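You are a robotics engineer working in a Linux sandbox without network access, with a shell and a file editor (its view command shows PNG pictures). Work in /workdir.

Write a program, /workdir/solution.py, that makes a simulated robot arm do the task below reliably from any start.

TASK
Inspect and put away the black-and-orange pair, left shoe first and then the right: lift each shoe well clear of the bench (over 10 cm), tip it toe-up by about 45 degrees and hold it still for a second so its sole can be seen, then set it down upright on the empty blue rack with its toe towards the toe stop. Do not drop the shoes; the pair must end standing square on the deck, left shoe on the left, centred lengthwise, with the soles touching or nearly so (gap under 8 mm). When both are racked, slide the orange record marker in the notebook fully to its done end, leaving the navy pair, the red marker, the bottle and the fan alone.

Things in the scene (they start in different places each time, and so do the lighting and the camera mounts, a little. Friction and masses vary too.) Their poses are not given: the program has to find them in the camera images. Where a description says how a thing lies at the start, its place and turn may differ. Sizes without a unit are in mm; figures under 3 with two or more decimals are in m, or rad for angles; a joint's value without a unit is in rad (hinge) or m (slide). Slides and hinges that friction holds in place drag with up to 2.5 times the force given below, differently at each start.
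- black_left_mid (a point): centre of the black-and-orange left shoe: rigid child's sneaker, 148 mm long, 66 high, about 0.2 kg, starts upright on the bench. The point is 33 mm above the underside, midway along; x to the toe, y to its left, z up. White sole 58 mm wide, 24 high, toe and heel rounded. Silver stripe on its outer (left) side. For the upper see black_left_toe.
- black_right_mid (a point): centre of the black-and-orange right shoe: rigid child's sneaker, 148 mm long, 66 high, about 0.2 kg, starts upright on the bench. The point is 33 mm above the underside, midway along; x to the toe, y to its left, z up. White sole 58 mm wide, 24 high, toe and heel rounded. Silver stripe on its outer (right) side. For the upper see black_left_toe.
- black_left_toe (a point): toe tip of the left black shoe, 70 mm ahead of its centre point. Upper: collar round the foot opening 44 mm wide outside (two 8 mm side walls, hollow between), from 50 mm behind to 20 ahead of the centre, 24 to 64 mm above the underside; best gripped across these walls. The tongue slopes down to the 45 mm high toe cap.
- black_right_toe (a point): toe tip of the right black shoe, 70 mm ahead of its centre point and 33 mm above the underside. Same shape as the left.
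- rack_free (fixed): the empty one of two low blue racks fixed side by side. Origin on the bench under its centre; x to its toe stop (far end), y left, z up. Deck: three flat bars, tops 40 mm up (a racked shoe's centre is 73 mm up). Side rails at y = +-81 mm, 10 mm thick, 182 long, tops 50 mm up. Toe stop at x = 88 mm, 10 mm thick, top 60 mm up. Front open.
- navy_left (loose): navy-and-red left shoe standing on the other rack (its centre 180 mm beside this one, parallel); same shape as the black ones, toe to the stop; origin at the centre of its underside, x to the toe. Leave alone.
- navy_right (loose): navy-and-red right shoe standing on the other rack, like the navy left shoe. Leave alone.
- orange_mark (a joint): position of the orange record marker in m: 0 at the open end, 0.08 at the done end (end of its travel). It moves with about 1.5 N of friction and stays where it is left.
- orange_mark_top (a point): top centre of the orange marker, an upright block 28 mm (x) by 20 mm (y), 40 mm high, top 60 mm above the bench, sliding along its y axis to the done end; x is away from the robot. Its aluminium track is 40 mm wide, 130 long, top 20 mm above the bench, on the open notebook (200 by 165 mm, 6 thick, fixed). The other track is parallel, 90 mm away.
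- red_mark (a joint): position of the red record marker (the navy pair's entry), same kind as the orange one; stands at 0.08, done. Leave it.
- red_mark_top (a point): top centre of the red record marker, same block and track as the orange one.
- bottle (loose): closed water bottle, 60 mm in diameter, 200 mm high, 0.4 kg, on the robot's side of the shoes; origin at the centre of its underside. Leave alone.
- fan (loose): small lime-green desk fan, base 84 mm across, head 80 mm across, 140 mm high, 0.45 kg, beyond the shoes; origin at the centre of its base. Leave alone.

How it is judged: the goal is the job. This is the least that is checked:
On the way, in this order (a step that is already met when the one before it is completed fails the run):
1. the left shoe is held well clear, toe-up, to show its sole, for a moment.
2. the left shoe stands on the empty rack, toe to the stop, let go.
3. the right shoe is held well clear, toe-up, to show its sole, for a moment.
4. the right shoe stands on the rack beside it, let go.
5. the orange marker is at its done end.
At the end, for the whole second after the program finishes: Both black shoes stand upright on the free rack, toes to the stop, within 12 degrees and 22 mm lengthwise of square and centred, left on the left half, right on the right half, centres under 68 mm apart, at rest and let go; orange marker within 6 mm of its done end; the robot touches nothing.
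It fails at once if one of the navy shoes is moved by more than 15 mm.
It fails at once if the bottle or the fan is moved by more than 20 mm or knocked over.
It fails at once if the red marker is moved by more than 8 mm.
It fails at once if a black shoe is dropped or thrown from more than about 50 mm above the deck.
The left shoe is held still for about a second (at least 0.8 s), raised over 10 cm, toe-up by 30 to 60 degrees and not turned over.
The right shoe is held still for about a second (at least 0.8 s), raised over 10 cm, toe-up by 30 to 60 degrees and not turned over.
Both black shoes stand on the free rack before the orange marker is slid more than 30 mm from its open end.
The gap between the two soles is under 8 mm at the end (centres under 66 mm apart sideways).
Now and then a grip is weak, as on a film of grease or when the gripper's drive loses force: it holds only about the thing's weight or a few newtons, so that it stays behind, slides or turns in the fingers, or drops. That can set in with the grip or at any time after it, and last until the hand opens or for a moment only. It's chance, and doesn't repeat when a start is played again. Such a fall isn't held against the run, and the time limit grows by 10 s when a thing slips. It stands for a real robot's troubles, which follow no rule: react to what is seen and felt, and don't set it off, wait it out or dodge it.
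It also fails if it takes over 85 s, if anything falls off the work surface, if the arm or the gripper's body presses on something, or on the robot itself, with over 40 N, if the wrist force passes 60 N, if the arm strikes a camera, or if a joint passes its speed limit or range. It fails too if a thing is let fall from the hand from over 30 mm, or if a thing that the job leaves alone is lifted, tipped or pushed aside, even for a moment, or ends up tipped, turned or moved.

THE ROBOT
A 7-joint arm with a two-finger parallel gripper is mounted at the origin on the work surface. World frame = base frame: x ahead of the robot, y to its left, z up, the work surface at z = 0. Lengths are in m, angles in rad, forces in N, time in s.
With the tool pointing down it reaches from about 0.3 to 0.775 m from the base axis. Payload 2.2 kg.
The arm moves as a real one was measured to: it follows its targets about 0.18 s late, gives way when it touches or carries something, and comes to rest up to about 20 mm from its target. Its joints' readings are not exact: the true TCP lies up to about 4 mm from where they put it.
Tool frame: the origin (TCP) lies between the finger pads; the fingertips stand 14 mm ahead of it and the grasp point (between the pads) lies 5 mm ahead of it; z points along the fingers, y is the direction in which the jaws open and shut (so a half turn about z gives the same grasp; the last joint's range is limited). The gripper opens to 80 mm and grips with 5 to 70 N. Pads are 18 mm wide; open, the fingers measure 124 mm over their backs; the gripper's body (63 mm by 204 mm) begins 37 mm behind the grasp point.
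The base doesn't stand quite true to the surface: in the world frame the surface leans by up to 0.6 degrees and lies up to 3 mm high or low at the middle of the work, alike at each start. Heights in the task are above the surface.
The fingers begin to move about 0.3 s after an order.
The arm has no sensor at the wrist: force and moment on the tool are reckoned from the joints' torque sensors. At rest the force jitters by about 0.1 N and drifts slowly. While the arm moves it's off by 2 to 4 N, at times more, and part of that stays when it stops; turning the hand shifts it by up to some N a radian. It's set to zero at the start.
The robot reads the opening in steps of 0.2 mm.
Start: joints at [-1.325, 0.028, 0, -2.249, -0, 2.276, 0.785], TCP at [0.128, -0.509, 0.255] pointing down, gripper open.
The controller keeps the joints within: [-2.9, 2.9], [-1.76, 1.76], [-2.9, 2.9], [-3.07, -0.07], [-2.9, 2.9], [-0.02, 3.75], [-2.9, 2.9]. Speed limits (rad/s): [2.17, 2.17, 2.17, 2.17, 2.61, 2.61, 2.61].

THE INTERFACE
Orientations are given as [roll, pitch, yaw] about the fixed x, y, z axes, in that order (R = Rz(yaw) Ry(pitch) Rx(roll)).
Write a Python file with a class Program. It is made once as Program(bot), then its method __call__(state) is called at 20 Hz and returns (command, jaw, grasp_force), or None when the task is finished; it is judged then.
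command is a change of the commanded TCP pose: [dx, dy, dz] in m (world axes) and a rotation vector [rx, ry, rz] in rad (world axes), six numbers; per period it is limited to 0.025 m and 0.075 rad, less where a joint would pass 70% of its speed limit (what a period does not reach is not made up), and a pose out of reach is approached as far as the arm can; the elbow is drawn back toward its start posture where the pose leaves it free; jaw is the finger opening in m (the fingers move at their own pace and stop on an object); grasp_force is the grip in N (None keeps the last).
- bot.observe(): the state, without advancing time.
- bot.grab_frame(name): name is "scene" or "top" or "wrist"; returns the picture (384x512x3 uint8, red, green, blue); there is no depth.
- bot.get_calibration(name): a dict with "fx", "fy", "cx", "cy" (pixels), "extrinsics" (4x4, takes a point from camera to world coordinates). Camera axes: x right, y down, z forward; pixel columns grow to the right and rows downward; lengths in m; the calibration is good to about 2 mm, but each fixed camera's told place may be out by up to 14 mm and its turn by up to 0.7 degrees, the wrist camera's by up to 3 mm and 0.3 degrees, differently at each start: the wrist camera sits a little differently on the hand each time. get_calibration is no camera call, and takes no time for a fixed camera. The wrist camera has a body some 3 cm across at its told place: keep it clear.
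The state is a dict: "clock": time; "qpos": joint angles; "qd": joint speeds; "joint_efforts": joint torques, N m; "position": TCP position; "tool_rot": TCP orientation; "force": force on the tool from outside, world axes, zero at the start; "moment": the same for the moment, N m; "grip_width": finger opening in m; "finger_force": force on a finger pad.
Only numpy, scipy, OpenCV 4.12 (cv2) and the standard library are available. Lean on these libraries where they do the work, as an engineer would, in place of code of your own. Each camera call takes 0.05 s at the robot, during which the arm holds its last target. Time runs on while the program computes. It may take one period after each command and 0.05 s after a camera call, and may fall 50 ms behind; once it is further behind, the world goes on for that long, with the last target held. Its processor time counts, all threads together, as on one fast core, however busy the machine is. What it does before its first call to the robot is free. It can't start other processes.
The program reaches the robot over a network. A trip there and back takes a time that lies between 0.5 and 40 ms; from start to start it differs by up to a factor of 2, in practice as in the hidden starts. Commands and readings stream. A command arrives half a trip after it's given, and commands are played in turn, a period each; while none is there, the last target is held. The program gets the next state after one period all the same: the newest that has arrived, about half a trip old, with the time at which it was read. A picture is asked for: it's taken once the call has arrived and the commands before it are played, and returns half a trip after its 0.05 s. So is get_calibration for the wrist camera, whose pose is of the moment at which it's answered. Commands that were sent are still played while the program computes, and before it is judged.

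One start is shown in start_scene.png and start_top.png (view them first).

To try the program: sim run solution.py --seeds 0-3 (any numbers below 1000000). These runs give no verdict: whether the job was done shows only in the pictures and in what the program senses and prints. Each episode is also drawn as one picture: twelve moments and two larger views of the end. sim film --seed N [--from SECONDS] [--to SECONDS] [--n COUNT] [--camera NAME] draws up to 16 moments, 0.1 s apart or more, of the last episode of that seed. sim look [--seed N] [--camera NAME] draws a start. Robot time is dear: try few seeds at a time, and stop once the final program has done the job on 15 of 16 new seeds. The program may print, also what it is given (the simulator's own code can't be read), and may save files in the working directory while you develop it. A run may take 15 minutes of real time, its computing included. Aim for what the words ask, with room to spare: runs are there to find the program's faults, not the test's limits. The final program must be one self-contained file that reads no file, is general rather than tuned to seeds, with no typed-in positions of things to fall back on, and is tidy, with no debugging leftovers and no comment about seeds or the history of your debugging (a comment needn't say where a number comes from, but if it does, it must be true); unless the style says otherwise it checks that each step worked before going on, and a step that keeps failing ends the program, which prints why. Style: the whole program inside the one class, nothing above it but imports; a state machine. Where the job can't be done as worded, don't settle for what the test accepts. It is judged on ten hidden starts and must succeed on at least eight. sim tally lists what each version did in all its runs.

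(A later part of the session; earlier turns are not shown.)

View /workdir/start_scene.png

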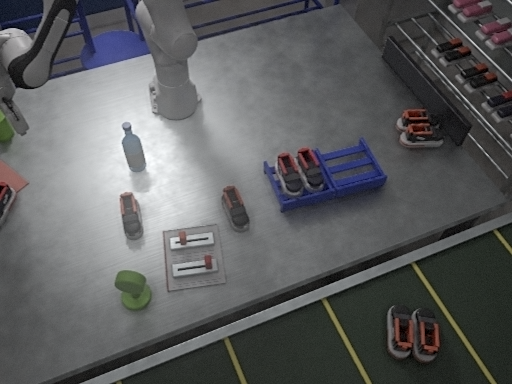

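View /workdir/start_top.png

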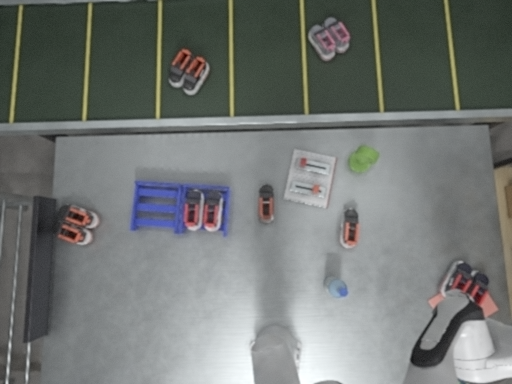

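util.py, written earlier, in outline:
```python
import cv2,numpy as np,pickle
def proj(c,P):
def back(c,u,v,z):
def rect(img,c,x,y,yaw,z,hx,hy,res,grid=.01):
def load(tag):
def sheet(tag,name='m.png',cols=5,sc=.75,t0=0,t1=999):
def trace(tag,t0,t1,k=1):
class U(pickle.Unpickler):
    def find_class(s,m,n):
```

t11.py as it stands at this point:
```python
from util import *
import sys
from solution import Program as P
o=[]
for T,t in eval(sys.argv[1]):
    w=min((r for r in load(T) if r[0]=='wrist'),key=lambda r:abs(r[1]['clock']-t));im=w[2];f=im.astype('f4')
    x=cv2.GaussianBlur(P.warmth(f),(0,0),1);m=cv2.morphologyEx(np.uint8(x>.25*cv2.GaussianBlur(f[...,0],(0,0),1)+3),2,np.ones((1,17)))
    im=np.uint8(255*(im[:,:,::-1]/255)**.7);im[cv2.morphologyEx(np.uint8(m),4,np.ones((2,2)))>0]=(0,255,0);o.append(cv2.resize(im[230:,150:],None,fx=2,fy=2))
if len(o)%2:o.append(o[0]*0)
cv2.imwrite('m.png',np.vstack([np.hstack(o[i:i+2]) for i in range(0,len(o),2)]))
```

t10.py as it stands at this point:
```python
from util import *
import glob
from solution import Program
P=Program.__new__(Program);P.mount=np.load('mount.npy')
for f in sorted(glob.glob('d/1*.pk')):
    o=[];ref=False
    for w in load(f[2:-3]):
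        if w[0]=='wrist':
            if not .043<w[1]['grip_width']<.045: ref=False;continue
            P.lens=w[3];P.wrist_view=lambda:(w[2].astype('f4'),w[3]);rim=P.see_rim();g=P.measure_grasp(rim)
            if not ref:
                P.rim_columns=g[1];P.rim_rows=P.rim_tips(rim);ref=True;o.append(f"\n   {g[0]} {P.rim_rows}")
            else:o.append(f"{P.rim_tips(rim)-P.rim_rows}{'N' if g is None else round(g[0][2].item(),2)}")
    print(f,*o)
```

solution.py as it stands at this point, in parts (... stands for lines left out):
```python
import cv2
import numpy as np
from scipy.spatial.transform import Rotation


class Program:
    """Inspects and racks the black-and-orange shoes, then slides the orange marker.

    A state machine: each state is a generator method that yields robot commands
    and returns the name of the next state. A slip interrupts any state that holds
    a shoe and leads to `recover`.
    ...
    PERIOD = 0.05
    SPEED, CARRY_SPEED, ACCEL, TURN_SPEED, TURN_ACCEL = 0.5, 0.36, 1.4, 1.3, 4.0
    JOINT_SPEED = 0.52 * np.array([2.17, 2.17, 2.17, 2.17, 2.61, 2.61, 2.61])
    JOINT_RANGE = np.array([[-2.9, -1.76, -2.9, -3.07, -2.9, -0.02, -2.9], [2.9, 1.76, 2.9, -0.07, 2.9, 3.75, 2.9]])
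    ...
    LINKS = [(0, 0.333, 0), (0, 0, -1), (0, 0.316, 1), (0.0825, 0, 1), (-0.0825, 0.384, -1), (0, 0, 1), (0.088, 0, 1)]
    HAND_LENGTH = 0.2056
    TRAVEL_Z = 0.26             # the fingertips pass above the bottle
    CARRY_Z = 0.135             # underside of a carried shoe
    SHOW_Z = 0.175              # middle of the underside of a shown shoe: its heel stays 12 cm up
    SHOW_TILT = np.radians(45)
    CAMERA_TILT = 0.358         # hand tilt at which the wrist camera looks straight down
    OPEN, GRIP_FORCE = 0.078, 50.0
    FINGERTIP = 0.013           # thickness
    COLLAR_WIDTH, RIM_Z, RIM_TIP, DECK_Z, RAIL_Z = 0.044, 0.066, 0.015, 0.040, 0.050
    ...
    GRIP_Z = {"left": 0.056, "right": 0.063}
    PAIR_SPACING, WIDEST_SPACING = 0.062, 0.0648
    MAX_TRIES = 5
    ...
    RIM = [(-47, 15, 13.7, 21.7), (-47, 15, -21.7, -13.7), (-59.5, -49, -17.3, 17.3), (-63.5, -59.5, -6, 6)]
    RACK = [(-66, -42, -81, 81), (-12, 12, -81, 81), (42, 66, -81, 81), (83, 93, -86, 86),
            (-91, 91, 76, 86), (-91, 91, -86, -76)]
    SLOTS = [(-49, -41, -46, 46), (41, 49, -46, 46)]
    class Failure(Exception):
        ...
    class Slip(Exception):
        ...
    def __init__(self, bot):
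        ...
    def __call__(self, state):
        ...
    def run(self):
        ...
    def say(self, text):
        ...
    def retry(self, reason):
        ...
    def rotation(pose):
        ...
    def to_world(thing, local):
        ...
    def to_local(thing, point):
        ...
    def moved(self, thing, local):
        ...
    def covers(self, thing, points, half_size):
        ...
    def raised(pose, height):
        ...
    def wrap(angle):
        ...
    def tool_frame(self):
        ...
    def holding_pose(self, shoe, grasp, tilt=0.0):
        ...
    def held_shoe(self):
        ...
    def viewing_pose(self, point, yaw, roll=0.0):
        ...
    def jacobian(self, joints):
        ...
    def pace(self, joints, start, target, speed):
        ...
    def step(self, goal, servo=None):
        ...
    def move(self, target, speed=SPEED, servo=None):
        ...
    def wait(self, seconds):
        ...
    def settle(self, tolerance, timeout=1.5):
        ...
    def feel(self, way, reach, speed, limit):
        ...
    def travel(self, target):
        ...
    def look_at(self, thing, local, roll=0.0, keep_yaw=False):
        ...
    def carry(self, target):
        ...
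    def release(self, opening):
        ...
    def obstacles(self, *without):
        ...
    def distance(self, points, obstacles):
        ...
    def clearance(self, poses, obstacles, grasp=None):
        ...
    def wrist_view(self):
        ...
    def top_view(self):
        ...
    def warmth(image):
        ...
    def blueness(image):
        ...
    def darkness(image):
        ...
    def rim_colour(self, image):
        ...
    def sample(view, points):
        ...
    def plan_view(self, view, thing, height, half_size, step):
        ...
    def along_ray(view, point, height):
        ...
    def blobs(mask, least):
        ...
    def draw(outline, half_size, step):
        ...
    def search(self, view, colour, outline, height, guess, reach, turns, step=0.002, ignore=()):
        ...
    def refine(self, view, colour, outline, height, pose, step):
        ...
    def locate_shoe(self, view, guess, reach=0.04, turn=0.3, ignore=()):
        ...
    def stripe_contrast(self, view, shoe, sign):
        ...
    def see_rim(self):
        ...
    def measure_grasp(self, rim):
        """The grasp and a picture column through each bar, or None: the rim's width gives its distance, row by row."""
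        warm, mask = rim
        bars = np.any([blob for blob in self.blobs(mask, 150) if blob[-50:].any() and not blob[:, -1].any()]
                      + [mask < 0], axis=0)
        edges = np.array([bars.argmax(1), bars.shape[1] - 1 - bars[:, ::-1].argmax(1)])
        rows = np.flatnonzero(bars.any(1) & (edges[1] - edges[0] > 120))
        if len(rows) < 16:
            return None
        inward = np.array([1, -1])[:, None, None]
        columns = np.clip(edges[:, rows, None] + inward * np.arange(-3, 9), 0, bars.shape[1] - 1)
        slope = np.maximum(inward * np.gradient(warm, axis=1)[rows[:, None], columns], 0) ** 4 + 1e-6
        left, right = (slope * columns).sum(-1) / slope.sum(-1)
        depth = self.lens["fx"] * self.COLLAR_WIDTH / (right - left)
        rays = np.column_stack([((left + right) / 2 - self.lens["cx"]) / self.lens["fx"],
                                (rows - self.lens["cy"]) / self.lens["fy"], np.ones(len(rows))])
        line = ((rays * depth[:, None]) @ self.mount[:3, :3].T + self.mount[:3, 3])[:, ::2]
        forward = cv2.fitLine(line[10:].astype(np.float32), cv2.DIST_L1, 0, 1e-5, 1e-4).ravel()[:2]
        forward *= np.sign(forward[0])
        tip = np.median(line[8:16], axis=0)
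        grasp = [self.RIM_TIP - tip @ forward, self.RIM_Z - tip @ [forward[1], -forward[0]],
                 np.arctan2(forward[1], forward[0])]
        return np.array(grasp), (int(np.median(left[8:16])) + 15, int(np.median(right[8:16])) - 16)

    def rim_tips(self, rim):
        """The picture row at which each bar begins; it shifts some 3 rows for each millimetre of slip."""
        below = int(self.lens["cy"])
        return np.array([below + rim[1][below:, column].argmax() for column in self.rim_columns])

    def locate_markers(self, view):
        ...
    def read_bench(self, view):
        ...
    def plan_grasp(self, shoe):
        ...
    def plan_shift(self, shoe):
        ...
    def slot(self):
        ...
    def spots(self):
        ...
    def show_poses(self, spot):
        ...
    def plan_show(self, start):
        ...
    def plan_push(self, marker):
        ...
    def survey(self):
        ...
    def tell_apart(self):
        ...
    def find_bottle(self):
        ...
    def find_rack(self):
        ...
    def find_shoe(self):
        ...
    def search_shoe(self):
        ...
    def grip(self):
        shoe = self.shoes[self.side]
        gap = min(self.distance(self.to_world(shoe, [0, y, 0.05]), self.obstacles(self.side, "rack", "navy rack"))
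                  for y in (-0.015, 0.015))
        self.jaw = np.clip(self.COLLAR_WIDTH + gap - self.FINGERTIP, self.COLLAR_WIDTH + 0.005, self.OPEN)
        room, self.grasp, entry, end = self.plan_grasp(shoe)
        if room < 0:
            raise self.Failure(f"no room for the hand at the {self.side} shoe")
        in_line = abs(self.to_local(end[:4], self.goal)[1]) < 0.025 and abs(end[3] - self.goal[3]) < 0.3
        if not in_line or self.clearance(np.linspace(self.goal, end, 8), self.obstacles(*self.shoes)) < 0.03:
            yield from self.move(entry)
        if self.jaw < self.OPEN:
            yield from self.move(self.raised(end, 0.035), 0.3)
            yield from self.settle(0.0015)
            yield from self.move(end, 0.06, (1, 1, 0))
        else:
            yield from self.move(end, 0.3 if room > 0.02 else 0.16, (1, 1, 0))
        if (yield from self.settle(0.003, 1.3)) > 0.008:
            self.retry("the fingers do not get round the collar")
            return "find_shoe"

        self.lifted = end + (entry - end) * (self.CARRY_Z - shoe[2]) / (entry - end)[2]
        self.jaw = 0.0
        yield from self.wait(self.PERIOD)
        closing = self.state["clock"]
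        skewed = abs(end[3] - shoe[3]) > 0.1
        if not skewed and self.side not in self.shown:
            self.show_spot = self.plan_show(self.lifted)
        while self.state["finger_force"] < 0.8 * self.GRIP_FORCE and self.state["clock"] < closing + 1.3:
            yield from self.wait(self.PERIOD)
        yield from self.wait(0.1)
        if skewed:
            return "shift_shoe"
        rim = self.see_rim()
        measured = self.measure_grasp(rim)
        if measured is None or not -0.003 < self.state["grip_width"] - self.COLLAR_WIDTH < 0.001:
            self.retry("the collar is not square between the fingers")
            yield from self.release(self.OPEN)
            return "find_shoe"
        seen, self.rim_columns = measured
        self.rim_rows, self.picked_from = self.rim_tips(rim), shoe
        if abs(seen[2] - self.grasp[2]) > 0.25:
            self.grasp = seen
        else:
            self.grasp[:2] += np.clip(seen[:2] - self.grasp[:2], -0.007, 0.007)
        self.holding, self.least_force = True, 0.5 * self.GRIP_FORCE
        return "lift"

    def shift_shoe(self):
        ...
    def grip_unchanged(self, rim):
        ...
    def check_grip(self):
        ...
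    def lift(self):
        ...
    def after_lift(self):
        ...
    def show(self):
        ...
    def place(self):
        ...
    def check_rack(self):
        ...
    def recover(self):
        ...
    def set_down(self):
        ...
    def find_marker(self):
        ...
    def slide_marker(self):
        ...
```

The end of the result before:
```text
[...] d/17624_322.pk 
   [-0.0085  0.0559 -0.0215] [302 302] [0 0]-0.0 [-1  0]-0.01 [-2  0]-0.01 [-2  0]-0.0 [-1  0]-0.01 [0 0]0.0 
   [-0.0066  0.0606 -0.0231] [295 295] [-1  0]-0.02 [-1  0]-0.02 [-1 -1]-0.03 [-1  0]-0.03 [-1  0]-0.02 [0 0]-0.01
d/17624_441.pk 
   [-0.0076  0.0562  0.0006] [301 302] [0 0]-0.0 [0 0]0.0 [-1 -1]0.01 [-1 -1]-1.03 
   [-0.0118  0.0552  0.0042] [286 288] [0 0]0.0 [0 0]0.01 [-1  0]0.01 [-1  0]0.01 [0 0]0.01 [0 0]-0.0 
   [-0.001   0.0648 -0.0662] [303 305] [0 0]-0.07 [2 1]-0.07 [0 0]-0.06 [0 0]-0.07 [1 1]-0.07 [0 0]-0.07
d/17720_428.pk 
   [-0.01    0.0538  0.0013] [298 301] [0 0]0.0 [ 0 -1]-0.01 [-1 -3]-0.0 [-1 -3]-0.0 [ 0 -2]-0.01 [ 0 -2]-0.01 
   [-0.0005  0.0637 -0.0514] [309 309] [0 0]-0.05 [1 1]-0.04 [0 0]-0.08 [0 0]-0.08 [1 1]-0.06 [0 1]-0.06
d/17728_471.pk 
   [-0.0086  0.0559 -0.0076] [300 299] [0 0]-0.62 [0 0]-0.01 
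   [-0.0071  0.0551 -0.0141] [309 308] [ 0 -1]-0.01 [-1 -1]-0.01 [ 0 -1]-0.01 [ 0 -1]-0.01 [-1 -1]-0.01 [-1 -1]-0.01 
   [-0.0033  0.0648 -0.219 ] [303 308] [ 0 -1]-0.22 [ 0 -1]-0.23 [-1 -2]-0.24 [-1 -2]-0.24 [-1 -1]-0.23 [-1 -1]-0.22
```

```bash
cd /workdir; cat > t11.py <<'E'
from util import *
import sys
from solution import Program
P=Program.__new__(Program)
o=[]
for T,t in eval(sys.argv[1]):
    w=min((r for r in load(T) if r[0]=='wrist'),key=lambda r:abs(r[1]['clock']-t));im=w[2]
    P.lens=w[3];P.wrist_view=lambda:(w[2].astype('f4'),w[3]);m=P.see_rim()[1]
    im=np.uint8(255*(im[:,:,::-1]/255)**.7);im[cv2.morphologyEx(np.uint8(m),4,np.ones((2,2)))>0]=(0,255,0);o.append(cv2.resize(im[230:,150:],None,fx=2,fy=2))
if len(o)%2:o.append(o[0]*0)
cv2.imwrite('m.png',np.vstack([np.hstack(o[i:i+2]) for i in range(0,len(o),2)]))
E
python3 t11.py "[('17624_441',15.8),('17728_471',15.1),('17623_916',32.4),('17623_916',36.5)]"
```

View /workdir/m.png

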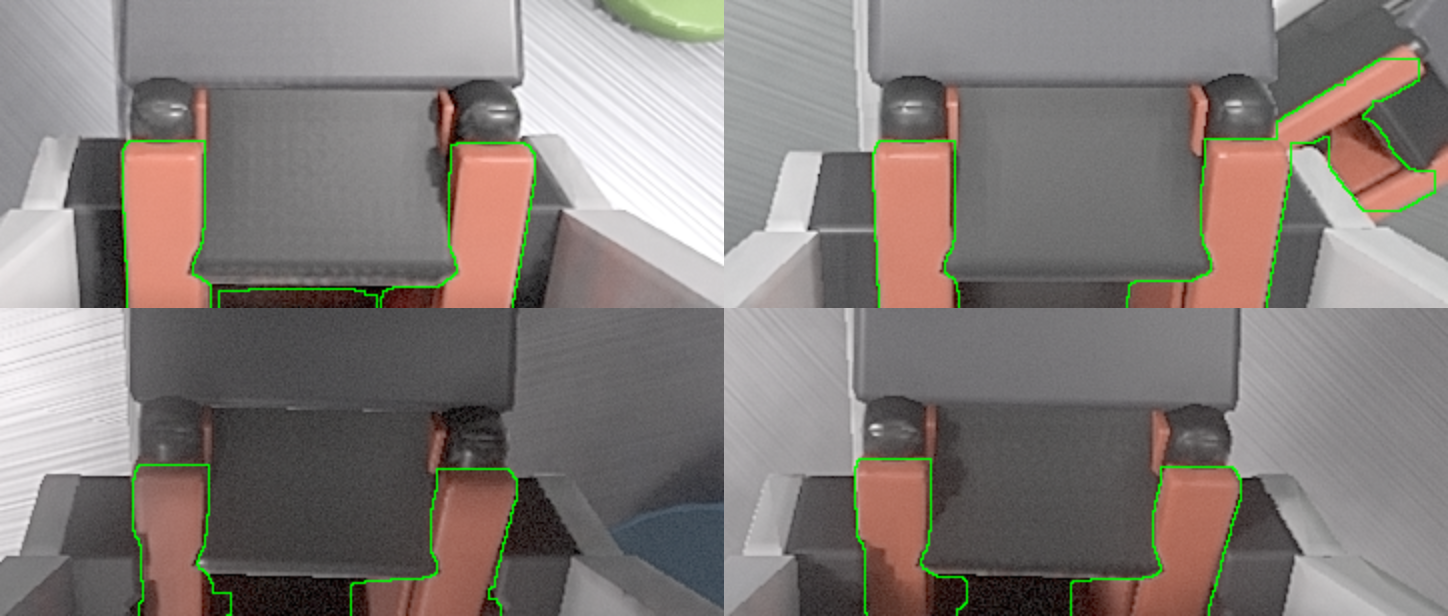

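```bash
cd /workdir; python3 -c "
from util import *
from solution import Program
P=Program.__new__(Program);P.mount=np.load('mount.npy')
w=min((r for r in load('17624_441') if r[0]=='wrist'),key=lambda r:abs(r[1]['clock']-15.8))
P.lens=w[3];P.wrist_view=lambda:(w[2].astype('f4'),w[3]);r=P.see_rim();m=r[1]
for y in range(295,384,6):print(y,np.flatnonzero(np.diff(m[y].astype(int))))
print([(b.sum(),np.flatnonzero(b.any(1))[[0,-1]],np.flatnonzero(b.any(0))[[0,-1]]) for b in P.blobs(m,150)],P.measure_grasp(r))"
```

```text
295 []
301 [212 251 377 411]
307 [210 251 374 416]
313 [210 251 374 416]
319 [210 251 373 416]
325 [210 251 373 415]
331 [210 251 373 414]
337 [211 251 373 413]
343 [211 251 373 412]
349 [211 250 373 411]
355 [211 248 374 410]
361 [212 245 376 409]
367 [212 247 375 408]
373 [212 254 345 406]
379 [212 254 258 337 339 405]
[(np.int64(3509), array([301, 383]), array([340, 416])), (np.int64(3319), array([300, 383]), array([211, 254])), (np.int64(752), array([374, 383]), array([259, 337]))] (array([-0.0077,  0.0562,  0.0055]), (225, 400))
```

```bash
cd /workdir; python3 - <<'E'
exec(open('ed.py').read())
rep("from scipy.spatial.transform import Rotation\n","from scipy.spatial.transform import Rotation\nfrom scipy.stats import siegelslopes\n")
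between('''        depth = self.lens["fx"] * self.COLLAR_WIDTH''','''    def rim_tips''','''        ends = rows[[8, -1]]
        left, right = (np.polyval(tuple(siegelslopes(edge[6:], rows[6:])), ends) for edge in (left, right))
        rays = np.column_stack([((left + right) / 2 - self.lens["cx"]) / self.lens["fx"],
                                (ends - self.lens["cy"]) / self.lens["fy"], np.ones(2)])
        depth = self.lens["fx"] * self.COLLAR_WIDTH / (right - left)
        tip, back = ((rays * depth[:, None]) @ self.mount[:3, :3].T + self.mount[:3, 3])[:, ::2]
        forward = (tip - back) / np.linalg.norm(tip - back)
        grasp = [self.RIM_TIP - tip @ forward, self.RIM_Z - tip @ [forward[1], -forward[0]],
                 np.arctan2(forward[1], forward[0])]
        return np.array(grasp), (round(left[0]) + 15, round(right[0]) - 16)

''')
rep('''        if abs(seen[2] - self.grasp[2]) > 0.25:
            self.grasp = seen
        else:
            self.grasp[:2] += np.clip(seen[:2] - self.grasp[:2], -0.007, 0.007)
''','''        self.grasp[:2] += np.clip(seen[:2] - self.grasp[:2], -0.007, 0.007)
''')
rep('''        bars = np.any([blob for blob in self.blobs(mask, 150) if blob[-50:].any() and not blob[:, -1].any()]
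                      + [mask < 0], axis=0)
''','''        bars = np.zeros(mask.shape, bool)
        for blob in self.blobs(mask, 150):
            if blob[-50:].any():
                bars |= blob
''')
save()
E
python3 t10.py | grep -v "^d" | cut -c1-150
cat > drop.txt <<'E'
    MAX_TRIES = 30
    def __call__(s, st):
        out = Base.__call__(s, st)
        s.dump("st", st, s.goal, out)
        if not hasattr(s, "rng"): s.rng = np.random.default_rng(); s.when = None; s.until = -1
        if s.holding and s.when is None and s.until < st["clock"] - 1.5: s.when = st["clock"] + s.rng.uniform(1.2, 9.5)
        if not s.holding: s.when = None
        if s.when is not None and st["clock"] > s.when:
            s.when = None; s.until = st["clock"] + 0.3; s.say(f"   INJECT goal {s.goal}")
        if out is not None and st["clock"] < s.until: return out[0], 0.05, out[2]
        if st["clock"] > 82: return None
        return out
E
cat solution.py wrap.txt drop.txt > devdrop.py; sim run devdrop.py --seeds 200-202 > last.log; grep -vE "measured|plan room" last.log
```

```text
   [-0.0056  0.0534  0.0002] [322 322] [0 0]0.0 [-1  0]-0.01 [-1  0]-0.01 [0 0]-0.01 [-1  0]-0.01 
   [-0.0124  0.052   0.0081] [297 299] [-1  0]0.01 [-1  0]-0.0 [-1  0]0.0 [-1  0]0.0 [1 2]-0.01
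   [-0.0056  0.0578 -0.0173] [308 310] [0 0]-0.01 [0 0]-0.01 [0 0]-0.01 [0 0]-0.01 [0 0]-0.01 [0 0]-0.01
   [-0.0124  0.0522 -0.0015] [299 299] [0 0]-0.01 [0 0]-0.0 [ 0 -1]-0.01 [ 0 -1]-0.0 [ 0 -1]-0.0 [0 0]-0.02 
   [-0.0066  0.0654 -0.0515] [287 287] [0 0]-0.05 [0 0]-0.05 [ 0 -1]-0.06 [ 0 -1]-0.06 [0 0]-0.06 [0 0]-0.05
   [-0.01    0.0555 -0.2854] [327 337] [ 1 -9]-0.28 [ 1 -9]-0.27 [ -5 -14]-0.25 [ -5 -14]-0.25 
   [-0.0016  0.057  -0.052 ] [329 330] [-1  0]-0.04 [-1  0]-0.05 [-1 -1]-0.04 [-1 -1]-0.05 [-1  0]-0.04 [-1  0]-0.05 
   [-0.0058  0.0636 -0.0263] [292 293] [0 0]-0.03 [-2 -3]-0.02 
   [-0.0124  0.0664 -0.0071] [261 261] [0 0]-0.01 [0 0]-0.0 [0 0]0.0 [0 0]0.0 [0 0]-0.0 [1 1]-0.02
   [ 0.0059  0.0584 -0.0055] [348 348] 
   [0.0086 0.0568 0.0443] [360 360] [0 0]0.07 [1 0]0.01 [1 0]0.02 [1 0]0.03 [1 0]0.03 [0 0]0.04 
   [-0.0083  0.0615 -0.0124] [285 289] [0 0]-0.01 [0 0]-0.01 [0 0]0.0 [0 0]0.01 [0 0]-0.01 [0 0]-0.01
   [-0.0197  0.0549  0.0078] [257 259] [0 0]0.01 [0 0]0.01 [0 0]0.02 [0 0]0.02 [0 0]0.01 [0 0]0.01 
   [-0.0057  0.0634 -0.0403] [295 295] [0 0]-0.04 [0 0]-0.04 [-1  0]-0.05 [-1  0]-0.05 [-1  0]-0.05 [-1  0]-0.04
   [-0.0057  0.054   0.006 ] [319 319] [1 1]-0.01 [0 0]-0.0 [0 0]-0.01 [0 0]-0.01 [0 1]-0.01 [0 1]0.01 [0 1]0.01
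   [-0.0072  0.0569 -0.0394] [309 309] [0 0]-0.03 [2 0]-0.01 [-1 -1]-0.03 [ 0 -1]-0.03 [1 0]-0.03 [0 0]-0.02 
   [-0.0017  0.0644  0.0798] [297 300] [0 0]0.08 [1 0]0.06 [ 0 -1]0.09 [ 0 -1]0.09 [ 1 -1]0.09 [ 0 -1]0.1
   [-0.0068  0.0574 -0.0307] [307 308] [0 0]-0.03 [0 0]-0.02 [-1  0]-0.02 [-1  0]-0.02 [-1  0]-0.03 [0 0]-0.03 
   [-0.0039  0.0633 -0.0483] [302 302] [0 0]-0.05 [0 0]-0.05 [0 0]-0.05 [0 0]-0.05 [0 0]-0.06 [0 0]-0.04
   [-0.0056  0.055  -0.0001] [317 317] [0 0]0.0 [-1  0]0.02 [-1  0]0.0 [-1  0]0.0 [-1  0]0.0 [2 1]-0.01 
   [-0.0038  0.0652 -0.2541] [308 310] [0 0]-0.26 [-3 -1]-0.21 [-3 -1]-0.22 [-3 -1]-0.22 [-3 -1]-0.21 [0 0]-0.28
   [-0.0103  0.0553 -0.0092] [298 299] [0 0]-0.01 [0 0]-0.01 [-1  0]-0.01 [-1  0]-0.01 [0 0]-0.01 [-1  0]-0.01 
   [-0.0053  0.0642 -0.0529] [293 296] [ 2 -1]-0.04 
   [-0.0056  0.0635 -0.0519] [296 295] [0 0]-0.05 [0 1]-0.05 [-1  0]-0.06 [-1  0]-0.06 [0 1]-0.06 [-1  0]-0.03
   [-0.0095  0.0556 -0.0182] [302 302] [0 0]-0.01 [-1  0]-0.0 [-2  0]-0.0 [-2  0]-0.0 [-1  0]-0.0 [0 0]-0.0 
   [-0.0078  0.0603 -0.0214] [295 295] [-1  0]-0.02 [-1  0]-0.02 [-1 -1]-0.03 [-1  0]-0.03 [-1  0]-0.03 [0 0]-0.0
   [-0.0086  0.0562  0.0001] [301 302] [0 0]0.0 [0 0]0.0 [-1 -1]0.01 [-1 -1]0.01 
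   [-0.0127  0.055   0.0073] [286 288] [0 0]0.0 [0 0]0.01 [-1  0]0.01 [-1  0]0.01 [0 0]0.01 [0 0]0.0 
   [-0.002   0.0647 -0.0591] [303 305] [0 0]-0.06 [2 1]-0.06 [0 0]-0.06 [0 0]-0.06 [1 1]-0.06 [0 0]-0.05
   [-0.0109  0.0536  0.0026] [298 301] [0 0]0.0 [ 0 -1]-0.01 [-1 -3]-0.0 [-1 -3]-0.0 [ 0 -2]-0.0 [ 0 -2]-0.01 
   [-0.0015  0.0636 -0.0397] [309 309] [0 0]-0.04 [1 1]-0.03 [0 0]-0.07 [0 0]-0.07 [1 1]-0.04 [0 1]-0.05
   [-0.0096  0.0557 -0.0048] [300 299] [0 0]-0.01 [0 0]-0.0 
   [-0.0081  0.0549 -0.0115] [309 308] [ 0 -1]-0.2 [-1 -1]-0.01 [ 0 -1]-0.0 [ 0 -1]-0.0 [-1 -1]-0.01 [-1 -1]-0.01 
   [-0.0045  0.0645 -0.2055] [303 308] [ 0 -1]-0.21 [ 0 -1]-0.23 [-1 -2]-0.22 [-1 -2]-0.24 [-1 -1]-0.23 [-1 -1]-0.21
seed 200: ran (22.18 s, 0.07 s of it while the program computed)
  peaks (forces smoothed over 0.04 s; joint_speed as a share of its limit): {'wrist_N': 1.37, 'joint_speed': 0.51}
  printed:
    TAG 17943_837
      0.0 s  survey
      0.0 s  tell_apart
      3.1 s     shoe [ 0.5544 -0.3045 -0.0034  0.5349]
      3.1 s     stripe 1 2.25
      3.1 s  find_bottle
      4.5 s  the bottle's cap is not seen
      4.5 s  find_bottle
      5.0 s  the bottle's cap is not seen
      5.0 s  find_bottle
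      5.6 s  the bottle's cap is not seen
      5.6 s  find_bottle
      6.2 s  the bottle's cap is not seen
      6.2 s  find_bottle
      6.7 s  the bottle's cap is not seen
      6.7 s  find_bottle
      7.3 s  the bottle's cap is not seen
      7.3 s  find_bottle
      7.9 s  the bottle's cap is not seen
      7.9 s  find_bottle
      8.4 s  the bottle's cap is not seen
      8.4 s  find_bottle
      9.0 s  the bottle's cap is not seen
      9.0 s  find_bottle
      9.6 s  the bottle's cap is not seen
      9.6 s  find_bottle
     10.1 s  the bottle's cap is not seen
     10.1 s  find_bottle
     10.7 s  the bottle's cap is not seen
     10.7 s  find_bottle
     11.3 s  the bottle's cap is not seen
     11.3 s  find_bottle
     11.8 s  the bottle's cap is not seen
     11.8 s  find_bottle
     12.4 s  the bottle's cap is not seen
     12.4 s  find_bottle
     13.0 s  the bottle's cap is not seen
     13.0 s  find_bottle
     13.5 s  the bottle's cap is not seen
     13.5 s  find_bottle
     14.1 s  the bottle's cap is not seen
     14.1 s  find_bottle
     14.7 s  the bottle's cap is not seen
     14.7 s  find_bottle
     15.2 s  the bottle's cap is not seen
     15.2 s  find_bottle
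     15.8 s  the bottle's cap is not seen
     15.8 s  find_bottle
     16.4 s  the bottle's cap is not seen
     16.4 s  find_bottle
     16.9 s  the bottle's cap is not seen
     16.9 s  find_bottle
     17.5 s  the bottle's cap is not seen
     17.5 s  find_bottle
     18.1 s  the bottle's cap is not seen
     18.1 s  find_bottle
     18.6 s  the bottle's cap is not seen
     18.6 s  find_bottle
     19.2 s  the bottle's cap is not seen
     19.2 s  find_bottle
     19.8 s  the bottle's cap is not seen
     19.8 s  find_bottle
     20.3 s  the bottle's cap is not seen
     20.3 s  find_bottle
     20.9 s  the bottle's cap is not seen
     20.9 s  giving up: the bottle's cap is not seen, 30 times
seed 201: ran (40.14 s, 0.63 s of it while the program computed)
  peaks (forces smoothed over 0.04 s; joint_speed as a share of its limit): {'wrist_N': 3.47, 'joint_speed': 0.58}
  printed:
    TAG 17943_23
      0.0 s  survey
      0.0 s  tell_apart
      2.8 s     shoe [ 0.4953 -0.2778 -0.0031  0.2223]
      2.8 s     stripe 1 0.87
      4.2 s     shoe [ 0.4715 -0.1295 -0.0016 -0.3408]
      4.2 s     stripe 1 2.26
      4.2 s  find_bottle
      4.2 s  find_rack
      6.3 s  find_shoe
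      8.6 s     shoe [ 0.4686 -0.1297 -0.0033 -0.3344]
      8.6 s  grip
     11.9 s  lift
     12.9 s  show
     17.3 s     INJECT goal [ 0.4013 -0.0036  0.211   1.5997  0.7854  0.    ]
     17.7 s  the grip has lost force
     17.7 s  recover
     17.7 s  the left shoe has slipped
     17.8 s     tips [  11 -127]
     17.8 s     tips [  11 -127]
     17.8 s  set_down
     18.1 s  the shoe has left the fingers
     18.1 s  recover
     18.1 s  the left shoe has slipped
     18.2 s  search_shoe
     20.1 s     shoe [ 0.3992  0.0448 -0.004   1.4071]
     20.1 s  find_shoe
     21.1 s     shoe [ 0.3988  0.0455 -0.0022  1.4074]
     21.1 s  grip
     23.7 s  lift
     24.6 s  show
     29.0 s  place
     30.6 s     INJECT goal [0.425  0.314  0.1945 0.5735 0.     0.    ]
     30.9 s  the grip has lost force
     30.9 s  recover
     30.9 s  the left shoe has slipped
     31.1 s     tips [-66 -89]
     31.1 s     tips [-66 -89]
     31.1 s  set_down
     31.4 s  the shoe has left the fingers
     31.4 s  recover
     31.4 s  the left shoe has slipped
     31.5 s  search_shoe
     33.3 s     shoe None
     33.3 s     shoe None
     34.6 s     shoe None
     34.6 s     shoe None
     36.0 s     shoe None
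     36.0 s     shoe None
     37.4 s     shoe None
     37.4 s     shoe None
     38.8 s     shoe None
     38.8 s     shoe None
     38.8 s  giving up: the left shoe is not found upright
seed 202: ran (83.35 s, 0.55 s of it while the program computed)
  peaks (forces smoothed over 0.04 s; joint_speed as a share of its limit): {'wrist_N': 9.08, 'joint_speed': 0.66}
  printed:
    TAG 17943_842
      0.0 s  survey
      0.0 s  tell_apart
      2.8 s     shoe [ 0.6272 -0.146  -0.0026  0.2786]
      2.8 s     stripe 1 2.38
      2.8 s  find_bottle
      4.8 s  find_rack
      7.0 s  find_shoe
      9.3 s     shoe [ 0.6246 -0.1497 -0.0038  0.2795]
      9.3 s  grip
     12.6 s  lift
     13.6 s  show
     18.4 s  place
     18.4 s     INJECT goal [ 0.6321 -0.1932  0.2076  0.9076  0.      0.    ]
     18.8 s  the grip has lost force
     18.8 s  recover
     18.8 s  the left shoe has slipped
     18.9 s     tips [-117 -119]
     18.9 s     tips [-117 -119]
     18.9 s  set_down
     19.3 s  the shoe has left the fingers
     19.3 s  recover
     19.3 s  the left shoe has slipped
     19.4 s  search_shoe
     21.2 s     shoe [ 0.6667 -0.1816 -0.0045  0.7138]
     21.2 s  grip
     25.2 s  shift_shoe
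     25.2 s  the left shoe stands too close to something
     26.0 s     release at [ 0.0995 -0.4357  0.0048] err [-4.1487  1.417   7.1758]
     27.5 s  find_shoe
     28.7 s     shoe [ 0.6806 -0.1702 -0.0036  0.9729]
     28.7 s  grip
     32.3 s  lift
     33.3 s  place
     34.3 s  the grip has lost force
     34.3 s  recover
     34.3 s  the left shoe has slipped
     34.4 s     tips [-24 -24]
     34.4 s     tips [-24 -24]
     34.4 s  set_down
     37.4 s     release at [ 0.0745 -0.3913 -0.0001] err [1.4188 0.1693 0.0328]
     38.8 s  find_shoe
     39.9 s     shoe [ 0.6597 -0.1208 -0.0035  0.5395]
     39.9 s  grip
     43.3 s  lift
     44.2 s  place
     46.0 s     INJECT goal [0.5703 0.2985 0.1872 0.0154 0.     0.    ]
     46.4 s     tips [-16 -17]
     46.4 s  the shoe has moved in the fingers
     46.4 s  recover
     46.4 s  the left shoe has slipped
     46.5 s     tips [-117 -118]
     46.5 s     tips [-117 -118]
     46.5 s  set_down
     46.8 s  the shoe has left the fingers
     46.8 s  recover
     46.8 s  the left shoe has slipped
     46.9 s  search_shoe
     48.6 s     shoe [0.5765 0.3012 0.0371 0.0395] in rack [-0.0055  0.0307  0.0393] 0.028
     48.6 s  grip
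     53.0 s  lift
     53.7 s  place
     57.4 s     release at [-0.0013  0.0319  0.0396] err [1.6451 0.8786 0.0018]
     58.7 s  check_rack
     59.9 s     shoe [0.582  0.3046 0.0376 0.0095] in rack [0.0001 0.034  0.0397] -0.002
     59.9 s  find_shoe
     61.6 s     shoe [ 0.4127 -0.0971 -0.0042 -0.1006]
     61.6 s  grip
     65.2 s  lift
     66.2 s  show
     70.6 s     INJECT goal [ 0.4465 -0.2138  0.2149  0.7912  0.6282  0.    ]
     70.9 s  the grip has lost force
     70.9 s  recover
     70.9 s  the right shoe has slipped
     71.0 s     tips [ -16 -110]
     71.0 s     tips [ -16 -110]
     71.0 s  set_down
     71.4 s  the shoe has left the fingers
     71.4 s  recover
     71.4 s  the right shoe has slipped
     71.5 s  search_shoe
     73.1 s     shoe [ 0.4588 -0.2047 -0.0062  0.3399]
     73.1 s  grip
     77.4 s  lift
     78.4 s  place
seed 200 drawn, picture: /workdir/pics/film_21_200.png
seed 201 drawn, picture: /workdir/pics/film_21_201.png
seed 202 drawn, picture: /workdir/pics/film_21_202.png
3 run
```

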